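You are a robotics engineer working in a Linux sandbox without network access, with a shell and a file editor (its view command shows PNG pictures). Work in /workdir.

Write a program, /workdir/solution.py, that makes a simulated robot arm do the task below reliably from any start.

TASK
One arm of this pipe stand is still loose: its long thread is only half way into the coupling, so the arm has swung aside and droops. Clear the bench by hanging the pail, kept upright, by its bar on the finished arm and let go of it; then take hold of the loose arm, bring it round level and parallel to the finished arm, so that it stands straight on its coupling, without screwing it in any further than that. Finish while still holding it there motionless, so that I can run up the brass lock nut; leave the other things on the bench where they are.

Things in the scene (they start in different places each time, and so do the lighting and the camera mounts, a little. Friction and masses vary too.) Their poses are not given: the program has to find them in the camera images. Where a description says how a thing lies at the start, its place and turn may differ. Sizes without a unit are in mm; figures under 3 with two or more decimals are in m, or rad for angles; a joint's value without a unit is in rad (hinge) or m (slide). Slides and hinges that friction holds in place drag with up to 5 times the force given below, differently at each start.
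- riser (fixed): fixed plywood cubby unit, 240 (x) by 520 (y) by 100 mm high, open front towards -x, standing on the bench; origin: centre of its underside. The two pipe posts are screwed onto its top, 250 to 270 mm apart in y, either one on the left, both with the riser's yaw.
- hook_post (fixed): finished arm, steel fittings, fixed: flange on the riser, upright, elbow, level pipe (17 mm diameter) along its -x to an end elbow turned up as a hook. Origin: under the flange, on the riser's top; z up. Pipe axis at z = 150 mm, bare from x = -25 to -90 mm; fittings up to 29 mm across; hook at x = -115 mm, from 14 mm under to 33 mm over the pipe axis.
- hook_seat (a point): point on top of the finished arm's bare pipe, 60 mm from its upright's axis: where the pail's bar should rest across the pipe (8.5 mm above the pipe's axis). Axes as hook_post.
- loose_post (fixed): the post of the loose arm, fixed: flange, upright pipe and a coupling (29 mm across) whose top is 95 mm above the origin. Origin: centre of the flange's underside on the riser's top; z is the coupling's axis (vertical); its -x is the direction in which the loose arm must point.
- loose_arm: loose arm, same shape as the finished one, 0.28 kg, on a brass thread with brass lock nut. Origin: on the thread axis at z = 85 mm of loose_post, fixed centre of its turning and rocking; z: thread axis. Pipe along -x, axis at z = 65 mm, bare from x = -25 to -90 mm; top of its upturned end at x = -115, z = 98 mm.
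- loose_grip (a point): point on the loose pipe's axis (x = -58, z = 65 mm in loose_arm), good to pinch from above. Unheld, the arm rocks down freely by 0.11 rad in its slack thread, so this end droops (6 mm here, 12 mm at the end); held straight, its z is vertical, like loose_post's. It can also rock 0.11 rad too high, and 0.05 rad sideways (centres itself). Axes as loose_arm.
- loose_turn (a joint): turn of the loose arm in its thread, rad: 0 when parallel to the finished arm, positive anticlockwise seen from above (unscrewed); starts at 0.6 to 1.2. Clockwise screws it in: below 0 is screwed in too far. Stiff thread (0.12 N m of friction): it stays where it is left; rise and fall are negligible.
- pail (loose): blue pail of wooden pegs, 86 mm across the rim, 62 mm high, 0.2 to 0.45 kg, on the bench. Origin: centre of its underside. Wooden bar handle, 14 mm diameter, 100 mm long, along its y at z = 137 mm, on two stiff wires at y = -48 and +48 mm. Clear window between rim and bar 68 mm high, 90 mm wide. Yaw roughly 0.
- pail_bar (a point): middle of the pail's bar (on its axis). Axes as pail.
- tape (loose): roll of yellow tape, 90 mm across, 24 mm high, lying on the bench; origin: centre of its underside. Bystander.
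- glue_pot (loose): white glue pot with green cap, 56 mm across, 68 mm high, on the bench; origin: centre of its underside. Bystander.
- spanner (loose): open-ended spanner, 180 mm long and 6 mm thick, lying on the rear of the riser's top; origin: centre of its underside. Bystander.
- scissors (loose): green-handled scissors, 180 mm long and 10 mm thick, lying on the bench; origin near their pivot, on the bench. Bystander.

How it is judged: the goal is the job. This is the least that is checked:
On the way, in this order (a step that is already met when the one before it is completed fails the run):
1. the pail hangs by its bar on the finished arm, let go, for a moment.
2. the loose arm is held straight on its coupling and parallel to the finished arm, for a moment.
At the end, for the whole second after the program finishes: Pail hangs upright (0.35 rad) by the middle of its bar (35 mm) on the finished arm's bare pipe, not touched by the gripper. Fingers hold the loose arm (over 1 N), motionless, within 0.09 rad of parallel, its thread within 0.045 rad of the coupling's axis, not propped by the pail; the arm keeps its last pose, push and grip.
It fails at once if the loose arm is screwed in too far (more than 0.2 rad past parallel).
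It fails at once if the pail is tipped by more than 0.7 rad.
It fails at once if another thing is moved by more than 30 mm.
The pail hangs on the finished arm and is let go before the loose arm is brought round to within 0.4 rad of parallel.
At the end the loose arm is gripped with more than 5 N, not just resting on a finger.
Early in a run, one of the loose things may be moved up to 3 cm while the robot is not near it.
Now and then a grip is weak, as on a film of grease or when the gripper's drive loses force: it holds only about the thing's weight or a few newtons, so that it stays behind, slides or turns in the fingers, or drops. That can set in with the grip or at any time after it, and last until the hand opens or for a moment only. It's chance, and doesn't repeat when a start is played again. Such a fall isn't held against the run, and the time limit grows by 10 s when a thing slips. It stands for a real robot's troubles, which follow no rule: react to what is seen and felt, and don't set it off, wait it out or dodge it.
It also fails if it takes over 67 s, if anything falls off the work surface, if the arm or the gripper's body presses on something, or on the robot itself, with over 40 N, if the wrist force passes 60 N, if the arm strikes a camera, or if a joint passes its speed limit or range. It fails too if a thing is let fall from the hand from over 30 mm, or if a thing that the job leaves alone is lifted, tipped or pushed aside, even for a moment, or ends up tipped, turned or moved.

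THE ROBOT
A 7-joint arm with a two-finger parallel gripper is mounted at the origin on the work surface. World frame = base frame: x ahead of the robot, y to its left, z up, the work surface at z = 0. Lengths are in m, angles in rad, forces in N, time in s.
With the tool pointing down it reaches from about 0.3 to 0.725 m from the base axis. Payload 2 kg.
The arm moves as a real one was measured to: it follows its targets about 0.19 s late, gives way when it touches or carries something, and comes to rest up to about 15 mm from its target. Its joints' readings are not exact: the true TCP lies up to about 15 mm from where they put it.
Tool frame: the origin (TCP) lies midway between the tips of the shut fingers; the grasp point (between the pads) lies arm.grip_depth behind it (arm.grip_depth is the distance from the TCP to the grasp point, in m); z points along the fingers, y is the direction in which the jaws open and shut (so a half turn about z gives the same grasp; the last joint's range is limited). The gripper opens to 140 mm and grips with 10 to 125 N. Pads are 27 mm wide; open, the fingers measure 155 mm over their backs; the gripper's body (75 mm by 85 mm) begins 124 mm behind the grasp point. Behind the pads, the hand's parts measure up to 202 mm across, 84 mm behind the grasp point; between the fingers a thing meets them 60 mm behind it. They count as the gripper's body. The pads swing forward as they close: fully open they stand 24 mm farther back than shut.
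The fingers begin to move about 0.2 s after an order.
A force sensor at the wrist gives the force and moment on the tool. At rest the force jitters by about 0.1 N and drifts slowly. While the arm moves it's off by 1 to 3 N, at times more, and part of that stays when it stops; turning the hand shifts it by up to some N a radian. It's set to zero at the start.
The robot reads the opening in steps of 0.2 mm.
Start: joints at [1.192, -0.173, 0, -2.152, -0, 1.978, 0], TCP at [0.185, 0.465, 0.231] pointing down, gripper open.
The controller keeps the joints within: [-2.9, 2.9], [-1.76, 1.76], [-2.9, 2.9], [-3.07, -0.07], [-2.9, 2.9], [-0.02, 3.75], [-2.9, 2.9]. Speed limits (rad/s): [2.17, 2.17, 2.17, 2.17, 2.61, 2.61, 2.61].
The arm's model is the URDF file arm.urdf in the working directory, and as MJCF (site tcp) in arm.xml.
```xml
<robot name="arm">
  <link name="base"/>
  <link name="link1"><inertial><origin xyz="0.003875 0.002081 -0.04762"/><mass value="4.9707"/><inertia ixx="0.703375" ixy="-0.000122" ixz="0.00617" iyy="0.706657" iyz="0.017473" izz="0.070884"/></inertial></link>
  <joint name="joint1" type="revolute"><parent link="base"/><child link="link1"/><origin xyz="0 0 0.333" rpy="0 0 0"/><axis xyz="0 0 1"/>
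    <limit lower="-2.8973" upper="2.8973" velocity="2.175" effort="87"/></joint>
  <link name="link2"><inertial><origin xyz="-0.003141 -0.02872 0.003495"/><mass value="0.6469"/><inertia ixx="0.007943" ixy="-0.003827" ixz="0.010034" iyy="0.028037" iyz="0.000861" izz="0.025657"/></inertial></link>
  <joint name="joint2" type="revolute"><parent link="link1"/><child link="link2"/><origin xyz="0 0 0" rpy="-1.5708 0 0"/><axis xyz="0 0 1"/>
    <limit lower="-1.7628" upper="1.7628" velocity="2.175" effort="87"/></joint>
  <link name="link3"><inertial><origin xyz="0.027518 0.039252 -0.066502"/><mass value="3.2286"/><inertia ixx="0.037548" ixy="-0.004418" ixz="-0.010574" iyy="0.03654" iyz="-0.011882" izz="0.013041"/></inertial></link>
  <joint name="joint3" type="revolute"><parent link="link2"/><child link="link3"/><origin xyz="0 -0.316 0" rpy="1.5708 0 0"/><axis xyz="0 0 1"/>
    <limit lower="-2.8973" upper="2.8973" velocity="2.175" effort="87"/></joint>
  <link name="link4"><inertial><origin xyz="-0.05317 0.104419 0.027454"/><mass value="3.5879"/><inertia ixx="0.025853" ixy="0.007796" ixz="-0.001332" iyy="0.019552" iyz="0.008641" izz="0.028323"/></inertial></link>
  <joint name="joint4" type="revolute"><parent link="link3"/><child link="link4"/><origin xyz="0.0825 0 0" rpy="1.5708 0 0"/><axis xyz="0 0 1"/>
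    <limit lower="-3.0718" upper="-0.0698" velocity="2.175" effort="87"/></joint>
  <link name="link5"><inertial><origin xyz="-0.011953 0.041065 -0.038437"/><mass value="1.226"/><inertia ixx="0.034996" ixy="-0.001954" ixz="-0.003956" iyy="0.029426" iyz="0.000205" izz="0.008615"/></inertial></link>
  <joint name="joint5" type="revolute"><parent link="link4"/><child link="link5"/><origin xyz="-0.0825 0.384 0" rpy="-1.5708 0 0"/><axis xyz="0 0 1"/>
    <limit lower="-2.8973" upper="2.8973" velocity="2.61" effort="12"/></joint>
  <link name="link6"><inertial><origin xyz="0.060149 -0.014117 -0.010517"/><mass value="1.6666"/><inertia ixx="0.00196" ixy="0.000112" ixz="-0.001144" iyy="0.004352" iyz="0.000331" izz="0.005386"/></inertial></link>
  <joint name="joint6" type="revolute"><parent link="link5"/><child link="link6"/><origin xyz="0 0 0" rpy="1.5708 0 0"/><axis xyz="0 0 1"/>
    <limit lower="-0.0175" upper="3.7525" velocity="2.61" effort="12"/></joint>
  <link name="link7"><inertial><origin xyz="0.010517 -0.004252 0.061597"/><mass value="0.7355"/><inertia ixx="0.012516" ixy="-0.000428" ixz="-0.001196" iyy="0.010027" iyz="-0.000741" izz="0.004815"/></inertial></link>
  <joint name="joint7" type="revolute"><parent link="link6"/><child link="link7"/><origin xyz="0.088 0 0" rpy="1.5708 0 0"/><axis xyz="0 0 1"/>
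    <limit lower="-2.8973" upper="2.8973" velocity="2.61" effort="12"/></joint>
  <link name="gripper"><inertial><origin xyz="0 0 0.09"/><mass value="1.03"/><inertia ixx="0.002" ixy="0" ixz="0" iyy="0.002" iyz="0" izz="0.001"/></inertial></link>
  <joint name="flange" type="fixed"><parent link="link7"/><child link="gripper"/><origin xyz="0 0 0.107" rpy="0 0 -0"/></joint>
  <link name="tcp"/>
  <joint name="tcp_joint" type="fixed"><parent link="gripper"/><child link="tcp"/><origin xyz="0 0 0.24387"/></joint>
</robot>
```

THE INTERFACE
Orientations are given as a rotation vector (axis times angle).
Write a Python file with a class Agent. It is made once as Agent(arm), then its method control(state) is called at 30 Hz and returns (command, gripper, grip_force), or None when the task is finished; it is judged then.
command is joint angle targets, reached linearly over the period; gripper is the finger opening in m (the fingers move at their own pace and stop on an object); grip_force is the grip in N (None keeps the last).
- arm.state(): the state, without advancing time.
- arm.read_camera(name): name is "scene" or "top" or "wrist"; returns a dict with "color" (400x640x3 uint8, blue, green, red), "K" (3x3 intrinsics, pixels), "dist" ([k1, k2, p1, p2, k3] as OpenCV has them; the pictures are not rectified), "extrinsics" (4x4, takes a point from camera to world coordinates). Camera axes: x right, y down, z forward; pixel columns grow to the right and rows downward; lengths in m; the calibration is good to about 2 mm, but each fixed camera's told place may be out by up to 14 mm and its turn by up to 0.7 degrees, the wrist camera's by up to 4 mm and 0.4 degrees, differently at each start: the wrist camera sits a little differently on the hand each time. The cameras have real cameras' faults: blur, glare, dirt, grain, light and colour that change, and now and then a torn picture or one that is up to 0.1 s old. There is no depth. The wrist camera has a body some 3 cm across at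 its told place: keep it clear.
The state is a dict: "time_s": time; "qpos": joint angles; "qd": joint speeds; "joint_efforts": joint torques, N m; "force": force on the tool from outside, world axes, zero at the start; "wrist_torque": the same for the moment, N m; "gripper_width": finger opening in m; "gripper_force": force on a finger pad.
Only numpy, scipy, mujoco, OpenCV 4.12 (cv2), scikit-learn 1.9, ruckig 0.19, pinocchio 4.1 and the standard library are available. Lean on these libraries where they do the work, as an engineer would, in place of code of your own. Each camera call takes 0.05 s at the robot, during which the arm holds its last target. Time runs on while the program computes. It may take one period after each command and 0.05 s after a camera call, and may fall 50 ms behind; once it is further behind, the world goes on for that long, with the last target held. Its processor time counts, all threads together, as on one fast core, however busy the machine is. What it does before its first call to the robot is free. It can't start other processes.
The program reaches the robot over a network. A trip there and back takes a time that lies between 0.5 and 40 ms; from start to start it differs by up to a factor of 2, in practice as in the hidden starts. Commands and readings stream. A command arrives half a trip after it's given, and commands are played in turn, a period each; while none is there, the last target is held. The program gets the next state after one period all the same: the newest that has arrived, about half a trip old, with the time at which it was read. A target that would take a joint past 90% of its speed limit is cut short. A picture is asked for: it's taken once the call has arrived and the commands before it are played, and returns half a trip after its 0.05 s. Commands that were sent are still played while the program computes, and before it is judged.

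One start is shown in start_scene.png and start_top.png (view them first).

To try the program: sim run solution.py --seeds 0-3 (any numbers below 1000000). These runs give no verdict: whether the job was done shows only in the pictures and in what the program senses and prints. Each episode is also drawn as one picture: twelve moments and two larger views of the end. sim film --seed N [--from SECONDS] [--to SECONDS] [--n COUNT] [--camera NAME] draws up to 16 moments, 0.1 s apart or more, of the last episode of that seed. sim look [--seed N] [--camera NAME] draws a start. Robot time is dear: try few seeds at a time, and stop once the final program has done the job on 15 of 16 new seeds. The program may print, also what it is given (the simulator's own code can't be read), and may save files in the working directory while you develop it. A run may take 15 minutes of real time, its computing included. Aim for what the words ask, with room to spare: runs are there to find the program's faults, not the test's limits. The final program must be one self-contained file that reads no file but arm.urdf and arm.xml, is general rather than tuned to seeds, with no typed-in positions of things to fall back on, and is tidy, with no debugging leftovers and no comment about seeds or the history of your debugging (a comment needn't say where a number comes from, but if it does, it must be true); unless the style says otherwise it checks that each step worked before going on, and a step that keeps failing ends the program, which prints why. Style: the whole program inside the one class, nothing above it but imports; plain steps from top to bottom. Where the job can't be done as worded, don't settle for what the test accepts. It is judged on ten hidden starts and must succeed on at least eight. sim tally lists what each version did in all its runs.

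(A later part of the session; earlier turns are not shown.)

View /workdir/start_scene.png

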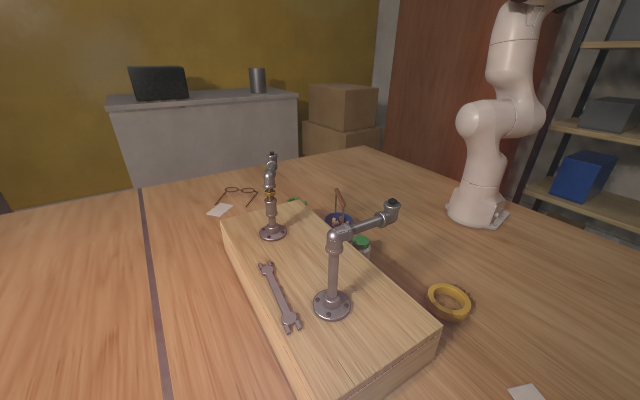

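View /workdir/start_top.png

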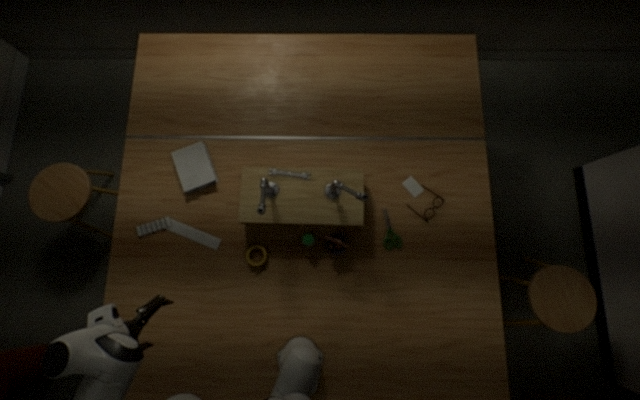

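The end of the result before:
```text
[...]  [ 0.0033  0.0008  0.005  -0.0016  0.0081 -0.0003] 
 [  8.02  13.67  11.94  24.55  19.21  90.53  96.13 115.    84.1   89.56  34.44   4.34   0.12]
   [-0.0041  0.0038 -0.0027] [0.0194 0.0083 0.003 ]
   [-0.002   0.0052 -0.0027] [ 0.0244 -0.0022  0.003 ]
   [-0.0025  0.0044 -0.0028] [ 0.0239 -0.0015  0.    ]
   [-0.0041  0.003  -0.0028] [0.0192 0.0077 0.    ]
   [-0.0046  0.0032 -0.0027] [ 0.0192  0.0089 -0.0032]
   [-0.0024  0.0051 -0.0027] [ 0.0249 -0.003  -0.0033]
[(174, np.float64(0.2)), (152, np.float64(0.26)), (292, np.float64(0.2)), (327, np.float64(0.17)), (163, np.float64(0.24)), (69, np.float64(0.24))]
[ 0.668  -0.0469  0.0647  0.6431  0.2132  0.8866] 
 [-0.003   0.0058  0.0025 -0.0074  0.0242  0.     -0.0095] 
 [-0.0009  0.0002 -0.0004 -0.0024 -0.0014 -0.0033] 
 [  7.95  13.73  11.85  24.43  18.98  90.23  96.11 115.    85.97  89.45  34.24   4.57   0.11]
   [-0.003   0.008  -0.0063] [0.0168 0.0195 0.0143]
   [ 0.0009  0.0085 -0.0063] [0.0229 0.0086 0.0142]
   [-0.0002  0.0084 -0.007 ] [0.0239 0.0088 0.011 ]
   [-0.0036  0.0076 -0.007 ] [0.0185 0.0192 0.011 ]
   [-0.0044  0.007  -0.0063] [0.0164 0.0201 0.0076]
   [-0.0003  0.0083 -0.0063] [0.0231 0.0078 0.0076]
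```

```bash
cd /workdir; cat > solution.py <<'E'
import collections

import cv2
import mujoco
import numpy as np
from scipy.optimize import approx_fprime
from scipy.spatial.transform import Rotation


class Agent:
    """Hangs the pail on the finished arm, then holds the loose arm straight and parallel to it.

    All looking is done with the wrist camera: a coarse search finds each thing, then the outline
    of its model is fitted to the pictures. The stand also serves to calibrate the joint readings
    and the camera's mount. The steps are generators that yield once per control period; a step
    that finds it has not worked raises RuntimeError.
    """

    RATE = 30
    TRIES = 4
    OPEN = 0.14

    # The things, in m and rad. Both pipe arms have their origin at the height of the thread's pivot.
    RISER_Z = 0.100
    PIVOT_Z = 0.185
    PIPE_Z = 0.250
    POST_SPACING = 0.260
    DROOP = 0.11
    BAR_HEIGHT = 0.137
    BAR_LENGTH = 0.100
    BAR_PASSING_Z = 0.3005  # the hook is then midway between the pail's bar and its rim
    BAR_HANGING_Z = 0.2655
    SEAT_X = -0.064
    GRIP_POINT = (-0.055, 0.0, 0.065)
    PAIL_LEAN = 0.15  # the hand leans back from the stand, which keeps its knuckles off the hook

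    # The arm's spring to its target (at the joints and at the flange) and its dry friction.
    JOINT_STIFFNESS = np.diag([40.0, 30, 50, 25, 35, 25, 10])
    FLANGE_STIFFNESS = np.diag([400.0, 400, 400, 15, 15, 15])
    JOINT_FRICTION = np.array([0.65, 1.15, 0.55, 1.05, 0.6, 0.62, 0.38])

    # How a part takes part in an outline: only hiding others, by an edge to wood, or by any edge.
    HIDES, ON_WOOD, ON_ANYTHING = 0, 1, 2

    def __init__(self, arm):
        cv2.setNumThreads(1)
        self.model = mujoco.MjModel.from_xml_path("arm.xml")
        self.data = mujoco.MjData(self.model)
        self.shapes = self.make_shapes()
        self.known = {"joints": np.zeros(7), "mount": np.zeros(6)}
        self.stand_views = []
        self.arm = arm
        self.state = arm.state()
        self.goal = self.state["qpos"].copy()
        self.expected = self.goal.copy()
        self.recent_goals = collections.deque([self.goal] * 4)
        self.trim = np.zeros(7)
        self.command = self.goal.copy()
        self.opening, self.grip_force = self.OPEN, 60.0
        self.pivot = None
        self.carrying = False
        self.steps = self.job()

    def control(self, state):
        self.state = state
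        try:
            next(self.steps)
        except StopIteration:
            return None
        except RuntimeError as trouble:
            self.say(f"giving up: {trouble}")
            return None
        return self.command, self.opening, self.grip_force

    def say(self, text):
        print(f"{self.state['time_s']:5.1f} s  {text}")

    # ------------------------------------------------------------------ the job

    def job(self):
        yield from self.keep_trying("finding the stand", self.find_stand)
        yield from self.keep_trying("hanging the pail", self.hang_pail)
        yield from self.keep_trying("measuring the loose arm", self.measure_loose_arm)
        yield from self.keep_trying("straightening the loose arm", self.straighten_loose_arm)
        self.say("the pail hangs, and the loose arm is held straight and parallel")

    def keep_trying(self, what, step):
        for attempt in range(self.TRIES):
            try:
                return (yield from step(attempt))
            except RuntimeError as trouble:
                self.say(f"{what}: {trouble}")
        raise RuntimeError(f"{what} failed {self.TRIES} times")

    def find_stand(self, attempt):
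        """Finds both posts from two high views, then looks closely at the finished one."""
        self.known.update(joints=np.zeros(7), mount=np.zeros(6))
        views = []
        for y in (0.13, -0.13):
            yield from self.move(self.hand_at([0.59 + 0.02 * attempt, y - 0.03 * attempt, 0.42]))
            views.append((yield from self.look("hook", "post", "loose")))
        self.search_posts(views)
        self.calibrate(views, (12, 8, 5))

        hook = self.pose_of("hook")
        yield from self.move(self.hand_at(self.place(hook, [-0.05, 0, 0.14]), self.known["hook"][2] - 0.5))
        views.append((yield from self.look("hook")))
        match = self.calibrate(views, (8, 5, 3, 2.5))
        apart = self.place(np.linalg.inv(self.pose_of("hook")), self.pose_of("post")[:3, 3])
        if min(match["hook"], match["loose"]) < 0.55 or abs(abs(apart[1]) - self.POST_SPACING) > 0.02:
            raise RuntimeError("the posts do not match their models")
        self.stand_views = views
        self.say(f"stand found, the loose arm is turned by {self.loose_angles()[0]:.2f} rad")

    def hang_pail(self, attempt):
        """Takes the pail by the ends of its bar, threads it over the hook and lets it go."""
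        views = self.stand_views[:2]
        if attempt:
            views = yield from self.stand_back()
            if self.pail_hangs(views):
                return
        yield from self.grip_pail(views)
        yield from self.carry_pail()

        yield from self.fingers(self.OPEN)
        yield from self.move(self.raised(0.33))
        if not self.pail_hangs([(yield from self.look("pail"))]):
            raise RuntimeError("the pail is not seen hanging on the bare pipe")

    def stand_back(self):
        """Lets go, and returns views of the finished arm and the bench from above."""
        yield from self.fingers(self.OPEN)
        yield from self.move(self.raised(0.34))
        views = []
        for y in (self.known["hook"][1], self.known["pail"][1] / 2):
            yield from self.move(self.hand_at([self.known["hook"][0] - 0.11, y, 0.40]))
            views.append((yield from self.look("pail")))
        return views

    def grip_pail(self, views):
        self.search_pail(views)
        yield from self.move(self.hand_on_bar(back=0.17))
        view = yield from self.look("pail")
        self.search_pail([view], near=self.known["pail"][:3])
        self.fit_pail([view], 0.003)

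        yield from self.move(self.hand_on_bar(back=0.06))
        if self.fit_pail([view, (yield from self.look("pail"))], 0.003) < 0.4:
            raise RuntimeError("no upright pail is seen under the hand")
        yield from self.move(self.hand_on_bar(), speed=0.15)
        yield from self.settle(0.002)
        yield from self.fingers(0.0, force=60)
        if abs(self.state["gripper_width"] - self.BAR_LENGTH) > 0.008:
            raise RuntimeError("the fingers did not close on the ends of the bar")

    def carry_pail(self):
        hook, yaw = self.pose_of("hook"), self.known["hook"][2]
        bar = self.known["pail"]
        in_hand = self.place(np.linalg.inv(self.tool()), bar[:3]) * [1, 0, 1]
        twist = bar[3] - self.yaw_of(self.tool())

        def hand_for(x, z):
            hand = self.hand_at(self.place(hook, [x, 0, z - self.PIVOT_Z]), yaw - twist, self.PAIL_LEAN)
            return hand @ self.frame(-in_hand)

        self.carrying = True
        lift = self.frame([0, 0, self.BAR_PASSING_Z - bar[2]])
        yield from self.move(lift @ self.tool(self.goal))
        yield from self.move(hand_for(-0.2, self.BAR_PASSING_Z), speed=0.22)
        view = yield from self.look("pail")
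        self.known["pail"] = np.r_[self.place(view["tool"], in_hand), yaw, 0, 0]
        self.fit([view], {"pail": [0.005, 0.005, 0.01, 0.05, 0.1, 0.05]}, (8, 5, 3, 2.5))
        self.say(f"in hand {in_hand} now {self.place(np.linalg.inv(view['tool']), self.known['pail'][:3])}")

        yield from self.move(hand_for(self.SEAT_X, self.BAR_PASSING_Z), speed=0.13)
        yield from self.move(hand_for(self.SEAT_X, self.BAR_HANGING_Z - 0.001), speed=0.05)
        yield from self.wait(0.4)
        self.carrying = False

    def pail_hangs(self, views):
        hook = self.pose_of("hook")
        seat = self.place(hook, [self.SEAT_X, 0, self.BAR_HANGING_Z - self.PIVOT_Z])
        self.known["pail"] = np.r_[seat, self.known["hook"][2], 0, 0]
        match = self.fit(views, {"pail": [0.01, 0.01, 0.002, 0.15, 0.1, 0.1]}, (14, 10, 6, 3, 2.5))["pail"]
        x, y, _ = self.place(np.linalg.inv(hook), self.known["pail"][:3])
        tilt = np.hypot(*self.known["pail"][4:])
        hangs = match > 0.4 and -0.088 < x < -0.03 and abs(y) < 0.025 and tilt < 0.28
        if hangs:
            self.say(f"the pail hangs {-1000 * x:.0f} mm out, {1000 * y:+.0f} mm off centre, tilt {tilt:.2f} rad")
        return hangs

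    def measure_loose_arm(self, attempt):
        """Looks at the loose arm with the hand turned as it will be at the end and at the start."""
        views = list(self.stand_views)
        for yaw in (self.known["hook"][2], self.known["loose"][0]):
            above = self.place(self.frame(self.pose_of("post")[:3, 3], yaw), [-0.045, 0.01 * attempt, 0.13])
            yield from self.move(self.hand_at(above, yaw))
            views.append((yield from self.look("post", "loose")))
        if self.calibrate(views, (6, 4, 2.5))["loose"] < 0.55:
            raise RuntimeError("the loose arm does not match its model")
        self.stand_views = views

    def straighten_loose_arm(self, attempt):
        """Pinches the pipe, levels it, turns it parallel and checks the result."""
        self.pivot = None
        if attempt:
            yield from self.fingers(0.07)
            yield from self.wait(0.3)
            self.known["loose"] = np.array([self.yaw_of(self.tool()), -self.DROOP, 0])
            self.fit([(yield from self.look("loose"))], {"loose": [0.2, 0.01, 0.005]}, (20, 12, 6, 3, 2.5))
        self.opening = 0.07
        on_pipe = self.frame(self.GRIP_POINT, roll=np.pi) @ self.frame([0, 0, self.arm.grip_depth])
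        yield from self.move(self.pose_of("loose") @ on_pipe, speed=0.12)
        yield from self.settle(0.0006)
        yield from self.fingers(0.0, force=100)
        self.pivot = self.pose_of("post")[:3, 3]
        self.check_pipe_grip()

        held = yield from self.see_held_arm()
        parallel = self.known["hook"][2]
        yield from self.swing(held, [self.known["loose"][0], 0, 0])
        yield from self.swing(held, [parallel, 0, 0])
        for _ in range(3):
            yield from self.settle(0.003, patience=0.8)
            yield from self.hold_still(0.4)
            now_held = yield from self.see_held_arm()
            self.check_pipe_grip()
            if np.linalg.norm(self.turn_between(held, now_held)) > 0.035:
                raise RuntimeError("the pipe has slipped in the fingers")
            turn, pitch, roll = self.loose_angles()
            self.say(f"loose arm: turn {turn:+.3f}, pitch {pitch:+.3f}, roll {roll:+.3f} rad")
            if abs(turn) < 0.03 and np.hypot(pitch, roll) < 0.015:
                return
            yield from self.swing(now_held, [parallel, 0, 0])
        raise RuntimeError("the arm does not come straight")

    def see_held_arm(self):
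        """Measures the held arm's angles; returns the hand's pose in the arm's frame."""
        view = yield from self.look("loose")
        self.known["loose"] = np.r_[self.yaw_of(view["tool"]), self.tilt_of(view["tool"])]
        if self.fit([view], {"loose": [0.002, 0.05, 0.03]}, (12, 8, 4, 2.5))["loose"] < 0.5:
            raise RuntimeError("the pipe's end is not seen where the hand should hold it")
        return np.linalg.inv(self.pose_of("loose")) @ view["tool"]

    def swing(self, held, angles):
        """Moves the hand round the thread's pivot until the arm has this yaw, pitch and roll."""
        start = Rotation.from_matrix((self.tool(self.goal) @ np.linalg.inv(held))[:3, :3]).as_euler("ZYX")
        change = np.array(angles) - start
        for share in self.ramp(0.5 + np.linalg.norm(change * [1.8, 5, 5])):
            yield from self.track(self.solve(self.frame(self.pivot, *(start + share * change)) @ held))
            self.check_pipe_grip()

    def check_pipe_grip(self):
        if not 0.012 < self.state["gripper_width"] < 0.021:
            raise RuntimeError("the bare pipe is not between the fingers")
        if self.state["gripper_force"] < 15:
            raise RuntimeError("the grip is weak")

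    def loose_angles(self):
        return self.known["loose"] - [self.known["hook"][2], 0, 0]

    def hand_on_bar(self, back=0.0):
        """The pose that puts the pads on the ends of the pail's bar, or this far above it."""
        bar = self.known["pail"]
        hand = self.hand_at(bar[:3] + [0, 0, back], bar[3], self.PAIL_LEAN)
        return hand @ self.frame([0, 0, 0.022 + self.pad_setback(self.BAR_LENGTH)])

    def raised(self, z):
        hand = self.tool()
        hand[2, 3] = max(hand[2, 3], z)
        return hand

    # ------------------------------------------------------------------ moving

    def move(self, target, speed=0.3):
        """Moves the hand along a straight line; speed is the mean."""
        start = self.tool(self.goal)
        shift, turn = target[:3, 3] - start[:3, 3], self.turn_between(start, target)
        for share in self.ramp(0.35 + max(np.linalg.norm(shift) / speed, np.linalg.norm(turn) / 1.0)):
            pose = self.frame(start[:3, 3] + share * shift)
            pose[:3, :3] = Rotation.from_rotvec(share * turn).as_matrix() @ start[:3, :3]
            yield from self.track(self.solve(pose))

    def ramp(self, seconds):
        u = np.linspace(0, 1, round(seconds * self.RATE) + 1)[1:]
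        return 10 * u**3 - 15 * u**4 + 6 * u**5

    def wait(self, seconds):
        for _ in range(round(seconds * self.RATE)):
            yield from self.track(self.goal)

    def settle(self, tolerance, patience=1.5):
        """Waits until the hand is slow and close to its goal."""
        for _ in range(round(patience * self.RATE)):
            yield from self.track(self.goal)
            error = np.linalg.norm(self.tool()[:3, 3] - self.tool(self.goal)[:3, 3])
            if error < tolerance and np.abs(self.state["qd"]).max() < 0.015:
                return

    def hold_still(self, seconds):
        """Keeps a constant target, at which the joints' friction holds the arm at rest."""
        self.command = self.goal + self.trim
        for _ in range(round(seconds * self.RATE)):
            yield

    def fingers(self, opening, force=None):
        """Orders an opening, and waits until the fingers have stopped."""
        self.carrying = False
        self.opening, self.grip_force = opening, force or self.grip_force
        widths = collections.deque(maxlen=5)
        yield from self.wait(0.3)
        for _ in range(2 * self.RATE):
            yield from self.track(self.goal)
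            widths.append(self.state["gripper_width"])
            if len(widths) == widths.maxlen and np.ptp(widths) < 0.0005:
                return

    def track(self, goal):
        """One period of following a joint goal, with the arm's friction and sag made up for."""
        goal_speed = (goal - self.goal) * self.RATE
        self.goal = goal
        self.recent_goals.append(goal)
        advance = 0.27 * (self.recent_goals.popleft() - self.expected)
        self.expected = self.expected + advance
        error = self.expected - self.state["qpos"]
        if self.pivot is not None:
            # Holding the loose arm, the hand can only turn about the pivot: the rest would be strain.
            lever = self.tool()[:3, 3] - self.pivot
            jacobian = self.jacobian(self.data.site_xpos[0])
            turn = jacobian[3:] @ error
            error = np.linalg.pinv(jacobian) @ np.r_[np.cross(turn, lever), turn]

        calm = 1 / (1 + (np.abs(advance).max() * self.RATE / 0.2) ** 2)
        self.trim = np.clip(self.trim + 1.25 / self.RATE * calm * np.clip(error, -0.01, 0.01), -0.06, 0.06)
        push = np.clip(0.8 * np.tanh(goal_speed / 0.02) + 0.9 * np.clip(error / 0.001, -1, 1), -1, 1)
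        self.tool(goal)
        flange = self.jacobian(self.data.body("gripper").xpos)
        stiffness = self.JOINT_STIFFNESS + flange.T @ self.FLANGE_STIFFNESS @ flange
        self.command = goal + self.trim + np.linalg.solve(stiffness, push * self.JOINT_FRICTION)
        yield

        if self.carrying and self.state["gripper_width"] < self.BAR_LENGTH - 0.012:
            self.carrying = False
            raise RuntimeError("the pail has slipped out of the fingers")
        if np.linalg.norm(self.state["force"]) > 25:
            self.goal, self.trim = self.state["qpos"].copy(), np.zeros(7)
            yield from self.hold_still(0.4)
            raise RuntimeError("the hand has run into something")

    # ------------------------------------------------------------------ geometry

    def tool(self, readings=None, offsets=None):
        """The tool's pose for these joint readings (by default the present ones)."""
        readings = self.state["qpos"] if readings is None else readings
        self.data.qpos[:] = readings + (self.known["joints"] if offsets is None else offsets)
        mujoco.mj_kinematics(self.model, self.data)
        pose = np.eye(4)
        pose[:3, :3], pose[:3, 3] = self.data.site_xmat[0].reshape(3, 3), self.data.site_xpos[0]
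        return pose

    def jacobian(self, point):
        """The Jacobian of a point on the hand, in the posture last given to tool()."""
        jacobian = np.zeros((6, 7))
        mujoco.mj_comPos(self.model, self.data)
        mujoco.mj_jac(self.model, self.data, jacobian[:3], jacobian[3:], point, self.model.body("gripper").id)
        return jacobian

    def solve(self, pose):
        """Joint readings near the present goal that give this pose; the third joint stays put."""
        joints = self.goal.copy()
        for _ in range(3):
            now = self.tool(joints)
            error = np.r_[pose[:3, 3] - now[:3, 3], self.turn_between(now, pose)]
            jacobian = self.jacobian(now[:3, 3]) * [1, 1, 0, 1, 1, 1, 1]
            joints += jacobian.T @ np.linalg.solve(jacobian @ jacobian.T + 1e-4 * np.eye(6), error)
        return np.clip(joints, self.model.jnt_range[:, 0] + 0.12, self.model.jnt_range[:, 1] - 0.12)

    @staticmethod
    def frame(position, yaw=0.0, pitch=0.0, roll=0.0):
        pose = np.eye(4)
        pose[:3, :3], pose[:3, 3] = Rotation.from_euler("ZYX", [yaw, pitch, roll]).as_matrix(), position
        return pose

    def hand_at(self, position, yaw=0.0, lean=0.0):
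        """A pose pointing down, with the camera on the robot's side of the hand."""
        return self.frame(position, yaw, -lean, np.pi)

    @staticmethod
    def place(pose, points):
        return np.asarray(points) @ pose[:3, :3].T + pose[:3, 3]

    @staticmethod
    def turn_between(first, second):
        return Rotation.from_matrix(second[:3, :3] @ first[:3, :3].T).as_rotvec()

    @staticmethod
    def yaw_of(pose):
        return np.arctan2(pose[1, 0], pose[0, 0])

    @staticmethod
    def tilt_of(hand):
        """Pitch and roll of a hand, both zero when it points down."""
        return Rotation.from_matrix(hand[:3, :3] * [1, -1, -1]).as_euler("ZYX")[1:]

    def pose_of(self, thing, known=None):
        known = known or self.known
        if thing == "pail":
            return self.frame(known["pail"][:3], *known["pail"][3:])
        if thing == "hook":
            return self.frame([*known["hook"][:2], self.PIVOT_Z], known["hook"][2])
        return self.frame([*known["post"], self.PIVOT_Z], *(known["loose"] if thing == "loose" else ()))

    # ------------------------------------------------------------------ shapes, as convex parts (sizes in mm)

    def make_shapes(self):
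        rod, ball = self.rod, self.ball
        arm = [
            (rod((-24, 0, 65), (-90, 0, 65), 8.1), self.ON_WOOD),
            (rod((-19, 0, 65), (-24.5, 0, 65), 13.8), self.ON_WOOD),
            (rod((-90.3, 0, 65), (-96, 0, 65), 13.8), self.ON_WOOD),
            (np.vstack([ball((0, 0, 65), 12), rod((0, 0, 65), (-19, 0, 65), 12)]), self.ON_WOOD),
            (np.vstack([ball((-115, 0, 65), 12), rod((-115, 0, 65), (-96, 0, 65), 12)]), self.ON_WOOD),
            (rod((-115, 0, 84.5), (-115, 0, 89.5), 13.8), self.ON_WOOD),
            (rod((-115, 0, 65), (-115, 0, 85), 12), self.HIDES),
            (self.box((-121, -109), (-6, 6), (89, 98)), self.HIDES),
            (rod((0, 0, 46), (0, 0, 65), 12), self.HIDES),
            (rod((0, 0, 0), (0, 0, 46), 14.5), self.HIDES),
        ]
        post = [
            (rod((0, 0, -85), (0, 0, -80.5), 34.3), self.ON_WOOD),
            (rod((0, 0, -80), (0, 0, 10), 14.5), self.HIDES),
        ]
        pail = [
            (rod((0, -50, 0), (0, 50, 0), 7), self.ON_ANYTHING),
            (rod((0, 0, -78), (0, 0, -75), 43), self.ON_WOOD),
            (np.vstack([rod((0, 0, -137), (0, 0, -136), 33), rod((0, 0, -79), (0, 0, -78), 41)]), self.HIDES),
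        ]
        return {"hook": arm + post, "post": post, "loose": arm, "pail": pail}

    def hand_shape(self, width):
        half, tip = 500 * width, -1000 * self.pad_setback(width)
        parts = [self.box((-31, 31), (-65, 65), (-175, -170))]
        for side in (-1, 1):
            parts.append(self.box((-13.5, 13.5), (side * half, side * (half + 7.5)), (tip - 65, tip)))
            parts.append(np.vstack([self.box((-16, 16), (side * (half + 3), side * (half + 42)), (tip - 64,)),
                                    self.box((-21, 19), (side * 8, side * 75), (-175,))]))
        return parts

    @staticmethod
    def pad_setback(width):
        """How far the pads' tips stand behind the TCP at this opening."""
        return 0.1 - np.sqrt(0.1**2 - (0.464 * width) ** 2)

    @staticmethod
    def rod(start, end, radius):
        across = np.linalg.svd([np.subtract(end, start)])[2][1:]
        angle = np.linspace(0, 2 * np.pi, 32, endpoint=False)
        ring = radius * np.c_[np.cos(angle), np.sin(angle)] @ across
        return np.vstack([ring + start, ring + end]) / 1000

    @staticmethod
    def ball(centre, radius):
        z = np.linspace(-1, 1, 400)
        angle, width = np.arange(400) * np.pi * (3 - np.sqrt(5)), np.sqrt(1 - z**2)
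        return (radius * np.c_[width * np.cos(angle), width * np.sin(angle), z] + centre) / 1000

    @staticmethod
    def box(xs, ys, zs):
        return np.array([(x, y, z) for x in xs for y in ys for z in zs]) / 1000

    # ------------------------------------------------------------------ seeing

    def look(self, *things):
        """Takes a wrist picture at rest; things are those that are to be fitted to it."""
        yield from self.settle(0.01)
        shot = self.arm.read_camera("wrist")
        self.state = self.arm.state()
        return self.make_view(shot, self.state, things)

    def make_view(self, shot, state, things):
        image = cv2.undistort(shot["color"], shot["K"], shot["dist"]).astype(np.float32)
        view = {
            "image": cv2.GaussianBlur(image, (0, 0), 0.7), "K": shot["K"], "things": things,
            "readings": state["qpos"], "tool": self.tool(state["qpos"]),
            "mount": np.linalg.inv(self.tool(state["qpos"], np.zeros(7))) @ shot["extrinsics"],
        }
        hand, to_pixels = np.zeros(image.shape[:2], np.uint8), self.projection(view) @ view["tool"]
        for part in self.hand_shape(state["gripper_width"]):
            cv2.fillConvexPoly(hand, cv2.convexHull(self.project(to_pixels, part).astype(np.int32)), 1)
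        view["blocked"] = cv2.dilate(hand, np.ones((11, 11))) | (image.max(axis=2) == 0)
        return view

    def projection(self, view, known=None):
        """The 3 x 4 matrix from the world to a view's pixels, with the calibration applied."""
        known = known or self.known
        correction = self.frame(known["mount"][:3], *known["mount"][3:])
        camera = self.tool(view["readings"], known["joints"]) @ view["mount"] @ correction
        return view["K"] @ np.linalg.inv(camera)[:3]

    def project(self, to_pixels, points):
        seen = self.place(to_pixels, points)
        return seen[..., :2] / np.maximum(seen[..., 2:], 0.01)

    @staticmethod
    def sample(image, pixels, outside=0):
        return cv2.remap(image, pixels.astype(np.float32), None, cv2.INTER_LINEAR, borderValue=outside)

    def plan_view(self, views, grid, z, feature):
        """A feature of the colours on the level z, averaged over the views that see each place."""
        points = np.dstack([grid, np.full(grid.shape[:2], z)])
        total, count = 0, 0
        for view in views:
            pixels = self.project(self.projection(view), points)
            seen = self.sample(view["blocked"], pixels, 1) == 0
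            total = total + seen * feature(*cv2.split(self.sample(view["image"], pixels) + 4))
            count = count + seen
        if not count.any():
            raise RuntimeError("the place to be searched is out of sight")
        mean = total / np.maximum(count, 1)
        return np.where(count > 0, mean, np.median(mean[count > 0])).astype(np.float32)

    @staticmethod
    def stands_out(plan, shape, band=4):
        """For each place, how much higher the plan is within the shape than in a band round it."""
        around = cv2.dilate(shape, np.ones((2 * band + 1, 2 * band + 1))) - shape
        return cv2.filter2D(plan, -1, (shape / shape.sum() - around / around.sum()).astype(np.float32))

    @staticmethod
    def make_grid(centre, half_size, cell):
        axes = [np.arange(c - h, c + h, cell) for c, h in zip(centre, half_size)]
        return np.stack(np.meshgrid(*axes, indexing="ij"), axis=-1)

    def search_posts(self, views):
        """Looks for two grey arms over grey flanges, side by side, one of them swung aside."""
        def greyness(blue, green, red):
            return np.minimum(2 * blue / (green + red), 1)

        cell = 0.003
        grid = self.make_grid((0.66, 0), (0.24, 0.42), cell)
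        disc = cv2.circle(np.zeros((41, 41), np.uint8), (20, 20), 11, 1, -1)
        flanges = self.stands_out(self.plan_view(views, grid, self.RISER_Z, greyness), disc)
        pipes = self.plan_view(views, grid, self.PIPE_Z, greyness)
        yaws, scores = np.arange(-0.36, 1.6, 0.06), []
        for yaw in yaws:
            end = tuple(np.round(50 - 0.115 / cell * np.array([np.sin(yaw), np.cos(yaw)])).astype(int))
            shape = cv2.line(np.zeros((101, 101), np.uint8), (50, 50), end, 1, 5)
            for elbow in ((50, 50), end):
                cv2.circle(shape, elbow, 4, 1, -1)
            scores.append(self.stands_out(pipes, shape) + 0.6 * flanges)
        scores = np.array(scores)

        pairs = []
        for score, yaw in zip(scores, yaws[yaws < 0.37]):
            swung = (yaws > yaw + 0.45) & (yaws < yaw + 1.35)
            loose_nearby = cv2.dilate(scores[swung].max(axis=0), np.ones((11, 11)))
            for side in (-1, 1):
                step = np.round(side * self.POST_SPACING / cell * np.array([-np.sin(yaw), np.cos(yaw)]))
                both = score + np.roll(loose_nearby, -step.astype(int), (0, 1))
                at = np.unravel_index(both.argmax(), both.shape)
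                pairs.append((both[at], np.r_[grid[at], yaw], grid[at] + cell * step, swung))
        _, self.known["hook"], other, swung = max(pairs, key=lambda pair: pair[0])
        loose = np.where((np.abs(grid - other).max(axis=2) < 5.5 * cell) & swung[:, None, None], scores, -1)
        k, i, j = np.unravel_index(loose.argmax(), loose.shape)
        self.known.update(post=grid[i, j].copy(), loose=np.array([yaws[k], -self.DROOP, 0]))

    def search_pail(self, views, near=None):
        """Looks for the blue rim of a standing pail, then for the direction of its wooden bar."""
        def blueness(blue, green, red):
            return np.clip(blue / np.maximum(green, red), 0.7, 1.6)

        cell = 0.002
        if near is None:
            grid, floors = self.make_grid((0.52, 0), (0.22, 0.4), cell), (0,)
        else:
            grid, floors = self.make_grid(near, (0.11, 0.11), cell), (near[2] - self.BAR_HEIGHT,)
        ring = cv2.circle(np.zeros((61, 61), np.uint8), (30, 30), 19, 1, 4)
        rims = np.array([self.stands_out(self.plan_view(views, grid, z + 0.058, blueness), ring) for z in floors])
        k, i, j = np.unravel_index(rims.argmax(), rims.shape)
        z = floors[k] + self.BAR_HEIGHT

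        grid = self.make_grid(grid[i, j], (0.08, 0.08), cell)
        warmth = self.plan_view(views, grid, z, lambda blue, green, red: 2 * red - green - blue)
        yaws, scores = np.arange(-1.2, 1.2, 0.05), []
        for yaw in yaws:
            half = np.round(0.046 / cell * np.array([np.cos(yaw), -np.sin(yaw)])).astype(int)
            shape = cv2.line(np.zeros((71, 71), np.uint8), tuple(35 - half), tuple(35 + half), 1, 5)
            scores.append(self.stands_out(warmth, shape, 3)[36:45, 36:45])
        k, i, j = np.unravel_index(np.argmax(scores), np.shape(scores))
        self.known["pail"] = np.r_[grid[36 + i, 36 + j], z, yaws[k], 0, 0]

    def fit_pail(self, views, height_spread):
        return self.fit(views, {"pail": [0.01, 0.01, height_spread, 0.1, 0.02, 0.005]}, (7, 5, 3, 2.5))["pail"]

    def calibrate(self, views, reaches):
        """Fits the stand, the offsets of the joint readings and the camera's mount all at once."""
        spread = {"joints": [0.002, 0.007, 0.007, 0.007, 0.015, 0.01, 0.005], "mount": [0.002] * 3 + [0.004] * 3,
                  "hook": [0.02, 0.02, 0.1], "post": [0.02, 0.02], "loose": [0.1, 0.005, 0.002]}
        return self.fit(views, spread, reaches)

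    def fit(self, views, spread, reaches):
        """Adjusts what is known until the things' outlines lie on the edges in the views.

        spread names the entries to adjust and says how far each number is likely to be out. There
        is a round for each reach (pixels) of the search for edges. Returns for each thing the share
        of its outline that lies on an edge.
        """
        names, scale = list(spread), np.concatenate(list(spread.values()))
        start = np.concatenate([self.known[name] for name in names])
        cuts = np.cumsum([len(spread[name]) for name in names])[:-1]

        def misses(change):
            known = {**self.known, **dict(zip(names, np.split(start + change * scale, cuts)))}
            poses = {thing: self.pose_of(thing, known) for thing in set(owners)}
            cameras = [self.projection(view, known) for view in views]
            return np.concatenate([((self.project(cameras[k] @ poses[thing], points) - edges) * normals).sum(1)
                                   for k, thing, points, normals, edges, _ in found])

        change = np.zeros(len(start))
        for reach in reaches:
            found = [(k, *item) for k, view in enumerate(views) for item in self.find_edges(view, reach)]
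            if not found:
                return collections.defaultdict(float)
            owners = np.concatenate([[item[1]] * len(item[2]) for item in found])
            strength = np.concatenate([item[-1] for item in found])
            slope = approx_fprime(change, misses, 1e-3)
            at_start = misses(change) - slope @ change
            for width in reach / np.array([1.5, 2, 3, 4, 5, 5]):
                weight = 2 * strength**2 / (1 + ((at_start + slope @ change) / width) ** 2)
                weighted = slope.T * weight
                change = np.linalg.solve(weighted @ slope + np.eye(len(start)), -weighted @ at_start)
            self.known.update(zip(names, np.split(start + change * scale, cuts)))
        good = (np.abs(misses(change)) < 1.2) & (strength > 0.2)
        return collections.defaultdict(float, {thing: good[owners == thing].mean() for thing in set(owners)})

    def find_edges(self, view, reach):
        """For each thing: points of its visible outline, their normals, the edges there, their strength."""
        covered, outlines, camera = view["blocked"].copy(), [], self.projection(view)
        for thing in view["things"]:
            to_pixels, rows = camera @ self.pose_of(thing), []
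            for part, kind in self.shapes[thing]:
                pixels = self.project(to_pixels, part)
                hull = cv2.convexHull(pixels.astype(np.float32), returnPoints=False)[:, 0]
                cv2.fillConvexPoly(covered, np.round(16 * pixels[hull]).astype(np.int32), 1, shift=4)
                if kind != self.HIDES:
                    rows.append(self.walk_round(part, pixels, np.r_[hull, hull[0]], kind))
            outlines.append((thing, to_pixels, np.vstack(rows)))

        for thing, to_pixels, rows in outlines:
            points, normals, on_wood = rows[:, :3], rows[:, 3:5], rows[:, 5] == self.ON_WOOD
            pixels = self.project(to_pixels, points)
            across = np.round(pixels[:, None] + normals[:, None] * [[0], [2], [4]])
            visible = self.sample(view["blocked"], across, 1).max(axis=1) == 0
            visible &= ~on_wood | (self.sample(covered, across[:, 1:], 1).max(axis=1) == 0)
            if visible.sum() > 15:
                edges = self.nearest_edges(view, pixels[visible], normals[visible], on_wood[visible], reach)
                yield thing, points[visible], normals[visible], *edges

    @staticmethod
    def walk_round(part, pixels, loop, kind):
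        """Evenly spaced points of a part's outline, as rows of point, outward normal and kind."""
        sides = np.diff(pixels[loop], axis=0)
        lengths = np.linalg.norm(sides, axis=1) + 1e-9
        corners = np.r_[0, np.cumsum(lengths)]
        along = np.arange(0, corners[-1], max(2.5, corners[-1] / 400))
        points = np.transpose([np.interp(along, corners, axis) for axis in part[loop].T])
        normals = (sides[:, ::-1] * [1, -1] / lengths[:, None])[np.searchsorted(corners, along, "right") - 1]
        return np.c_[points, normals, np.full(len(along), kind)]

    def nearest_edges(self, view, pixels, normals, on_wood, reach):
        """The clearest edge near each pixel along its normal; an edge to wood gets yellower outwards."""
        steps = np.arange(-reach - 1.5, reach + 1.6, 0.5)
        colours = self.sample(view["image"], pixels[:, None] + normals[:, None] * steps[:, None])
        rise, steps = colours[:, 4:] - colours[:, :-4], steps[3:-3]
        edge = np.where(on_wood[:, None], rise @ [-1, 0.5, 0.5], np.linalg.norm(rise, axis=2) / 2)
        before, here, after = edge[:, :-2], edge[:, 1:-1], edge[:, 2:]
        peaks = np.where((here >= before) & (here >= after) & (here > 1.5), here, 0)
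        best = np.arange(len(pixels)), (peaks * np.exp(-0.5 * (steps / reach) ** 2)).argmax(axis=1)
        fine = 0.25 * (before - after)[best] / np.minimum((before - 2 * here + after)[best], -1e-6)
        offset = np.where(peaks[best] > 0, steps[best[1]] + fine, 0)
        strength = np.minimum(peaks[best] / max(np.percentile(peaks[best], 50), 3), 1)
        return pixels + normals * offset[:, None], strength
E
cat > dbg.py <<'E'

import pickle as _pk, os as _os, time as _time
_Base = Agent
class Agent(_Base):
    RELEASE_TEST = True
    def __init__(self, arm):
        np.set_printoptions(precision=4, suppress=True, linewidth=200)
        self._log=[]; self._shots=[]; self._fits=[]
        super().__init__(arm)
    def control(self, state):
        r = super().control(state)
        self._log.append(dict(state, cmd=self.command.copy(), goal=self.goal.copy(), opening=self.opening))
        if r is None or (len(self._log)%300==0 and False): self._save()
        return r
    def _save(self):
        name=f"d/r_{_time.time_ns()//10**6%10**8}.pk"; print("saved",name)
        _pk.dump(dict(log=self._log,shots=self._shots,fits=self._fits,known=self.known),open(name,'wb'))
    def make_view(self, shot, state, things):
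        v=super().make_view(shot,state,things); v['id']=len(self._shots); self._shots.append((shot,state,things,dict(self.known))); return v
    def fit(self, views, spread, reaches):
        k0=dict(self.known); t=_time.process_time(); r=super().fit(views,spread,reaches)
        self._fits.append(([v['id'] for v in views],spread,reaches,k0,dict(self.known)))
        self.say(f"   fit {[v['id'] for v in views]} { {str(k):round(float(x),2) for k,x in r.items()} } "+" ".join(f"{k}={self.known[k]}" for k in spread if len(spread)==1 or len(views)>2)+f" cpu {_time.process_time()-t:.2f}")
        return r
    def job(self):
        yield from super().job()
        self.say(f"force {self.state['force']} grip {self.state['gripper_force']:.1f} width {self.state['gripper_width']:.4f}")
        if self.RELEASE_TEST:
            for _ in range(30): yield
            yield from self.see_held_arm(); a=self.known['loose'].copy()
            self.opening=.08
            for _ in range(40): yield
            v=self.make_view(self.arm.read_camera('wrist'),self.arm.state(),('loose',))
            self.known['loose']=np.array([a[0],-.11,0]); self.fit([v],{'loose':[.05,.05,.03]},(12,8,4,2.5))
            self.say(f"RELEASE held-after-1s {a-[self.known['hook'][2],0,0]} released {self.loose_angles()}")
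E
cat > mk.sh <<'E'
cat solution.py dbg.py > dev.py
E
cat > show.py <<'E'
import sys,pickle,cv2,numpy as np,solution
class Arm:
    grip_depth=.0188
    def state(s): return {'qpos':np.zeros(7),'time_s':0}
def load(f):
    D=pickle.load(open(f,'rb'));S=solution.Agent(Arm());vs=[]
    for shot,st,th,k in D['shots']:
        S.known=dict(k);vs.append(S.make_view(shot,st,th))
    return D,S,vs
def draw(S,v,z=2,size=(320,240)):
    F=list(S.find_edges(v,2.5));cam=S.projection(v)
    P=[S.project(cam@S.pose_of(f[0]),f[1]) for f in F]
    c=(np.vstack(P).min(0)+np.vstack(P).max(0))/2 if P else np.array([320,200])
    c=np.round(c-np.array(size)/2)
    im=v['image']*min(3,200/np.percentile(v['image'],95))*(1-.25*v['blocked'][...,None]*np.float32([0,1,1]))
    im=cv2.warpAffine(im.astype(np.float32),np.float32([[z,0,-c[0]*z],[0,z,-c[1]*z]]),(int(size[0]*z),int(size[1]*z)),flags=cv2.INTER_CUBIC).clip(0,255).astype(np.uint8)
    for p,f in zip(P,F):
        for a,e,w in zip(p,f[3],f[4]): cv2.circle(im,tuple(np.round((a-c)*z).astype(int)),1,(0,255,0) if w>.2 and np.linalg.norm(a-e)<1.2 else (0,0,255),-1)
    return im
def sheet(ims,n=4):
    ims=ims+[0*ims[0]]*(-len(ims)%n);cv2.imwrite('m.png',np.vstack([np.hstack(ims[i:i+n]) for i in range(0,len(ims),n)]))
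if __name__=='__main__':
    D,S,vs=load(sys.argv[1]);ims=[];last={}
    for ids,_,_,k0,k1 in D['fits']:
        for i in ids:last[i]=k1
    for i in (map(int,sys.argv[2].split(',')) if len(sys.argv)>2 else sorted(last)):
        S.known=last.get(i,D['known']);im=draw(S,vs[i],1.5);cv2.putText(im,f"{i} t={D['shots'][i][1]['time_s']:.1f}",(5,18),0,.6,(255,255,255),2);ims.append(im)
    sheet(ims)
E
sh mk.sh; sim run dev.py --seeds 8
```

```text
seed 8: ran (45.57 s, 0.9 s of it while the program computed)
  peaks (forces smoothed over 0.04 s; joint_speed as a share of its limit): {'wrist_N': 30.6, 'joint_speed': 0.6}
  printed:
      4.6 s     fit [0, 1] {'loose': 0.91, 'post': 0.99, 'hook': 0.95}  cpu 0.07
      6.5 s     fit [0, 1, 2] {'loose': 0.9, 'post': 0.99, 'hook': 0.95} joints=[-0.0003  0.0067 -0.0006 -0.0033  0.0204 -0.0006 -0.0056] mount=[-0.0006 -0.0005 -0.0007 -0.0031  0.0017  0.0041] hook=[ 0.668  -0.0488  0.0617] post=[0.6441 0.2116] loose=[ 0.8833 -0.1101 -0.0017] cpu 0.28
      6.5 s  stand found, the loose arm is turned by 0.82 rad
      8.8 s     fit [3] {'pail': 0.78} pail=[ 0.4769  0.2411  0.1408  0.2832 -0.0064  0.0014] cpu 0.02
     10.3 s     fit [3, 4] {'pail': 0.77} pail=[ 0.477   0.2414  0.1401  0.2819 -0.0104 -0.0014] cpu 0.02
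     13.2 s  hanging the pail: the hand has run into something
     18.3 s     fit [5, 6] {'pail': 0.39} pail=[ 0.5957 -0.0495  0.2648  0.0902 -0.1406 -0.0215] cpu 0.04
     20.0 s     fit [7] {'pail': 0.87} pail=[0.4574 0.2284 0.1394 0.322  0.0017 0.0009] cpu 0.01
     21.1 s     fit [7, 8] {'pail': 0.84} pail=[ 0.4574  0.2284  0.1396  0.3196 -0.0033  0.0016] cpu 0.04
     26.0 s     fit [9] {'pail': 0.85} pail=[ 0.4671 -0.0658  0.2888  0.0499  0.0186 -0.0051] cpu 0.02
     26.0 s  in hand [-0.0013  0.     -0.0318] now [-0.0001  0.0016 -0.027 ]
     30.8 s     fit [10] {'pail': 0.63} pail=[ 0.6063 -0.0549  0.2641  0.0467  0.0021  0.0338] cpu 0.02
     30.8 s  the pail hangs 62 mm out, -2 mm off centre, tilt 0.03 rad
     34.5 s     fit [0, 1, 2, 11, 12] {'loose': 0.93, 'post': 0.97, 'hook': 0.95} joints=[-0.0002  0.0054 -0.0035 -0.007   0.0213  0.0011 -0.0059] mount=[-0.     -0.0009 -0.0011 -0.0035  0.0015  0.0036] hook=[ 0.6672 -0.0496  0.0595] post=[0.6437 0.2107] loose=[ 0.8819 -0.1099 -0.0016] cpu 0.16
     37.8 s  straightening the loose arm: the bare pipe is not between the fingers
     38.8 s     fit [13] {'loose': 0.75} loose=[ 0.882  -0.1076  0.0072] cpu 0.06
     40.1 s  straightening the loose arm: the bare pipe is not between the fingers
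     41.1 s     fit [14] {'loose': 0.76} loose=[ 0.8825 -0.1076  0.008 ] cpu 0.01
     42.1 s  straightening the loose arm: the bare pipe is not between the fingers
     43.2 s     fit [15] {'loose': 0.77} loose=[ 0.8819 -0.1074  0.0088] cpu 0.02
     44.2 s  straightening the loose arm: the bare pipe is not between the fingers
     44.2 s  giving up: straightening the loose arm failed 4 times
    saved d/r_15470116.pk
seed 8 drawn, picture: /workdir/pics/film_4_8.png
1 run
```

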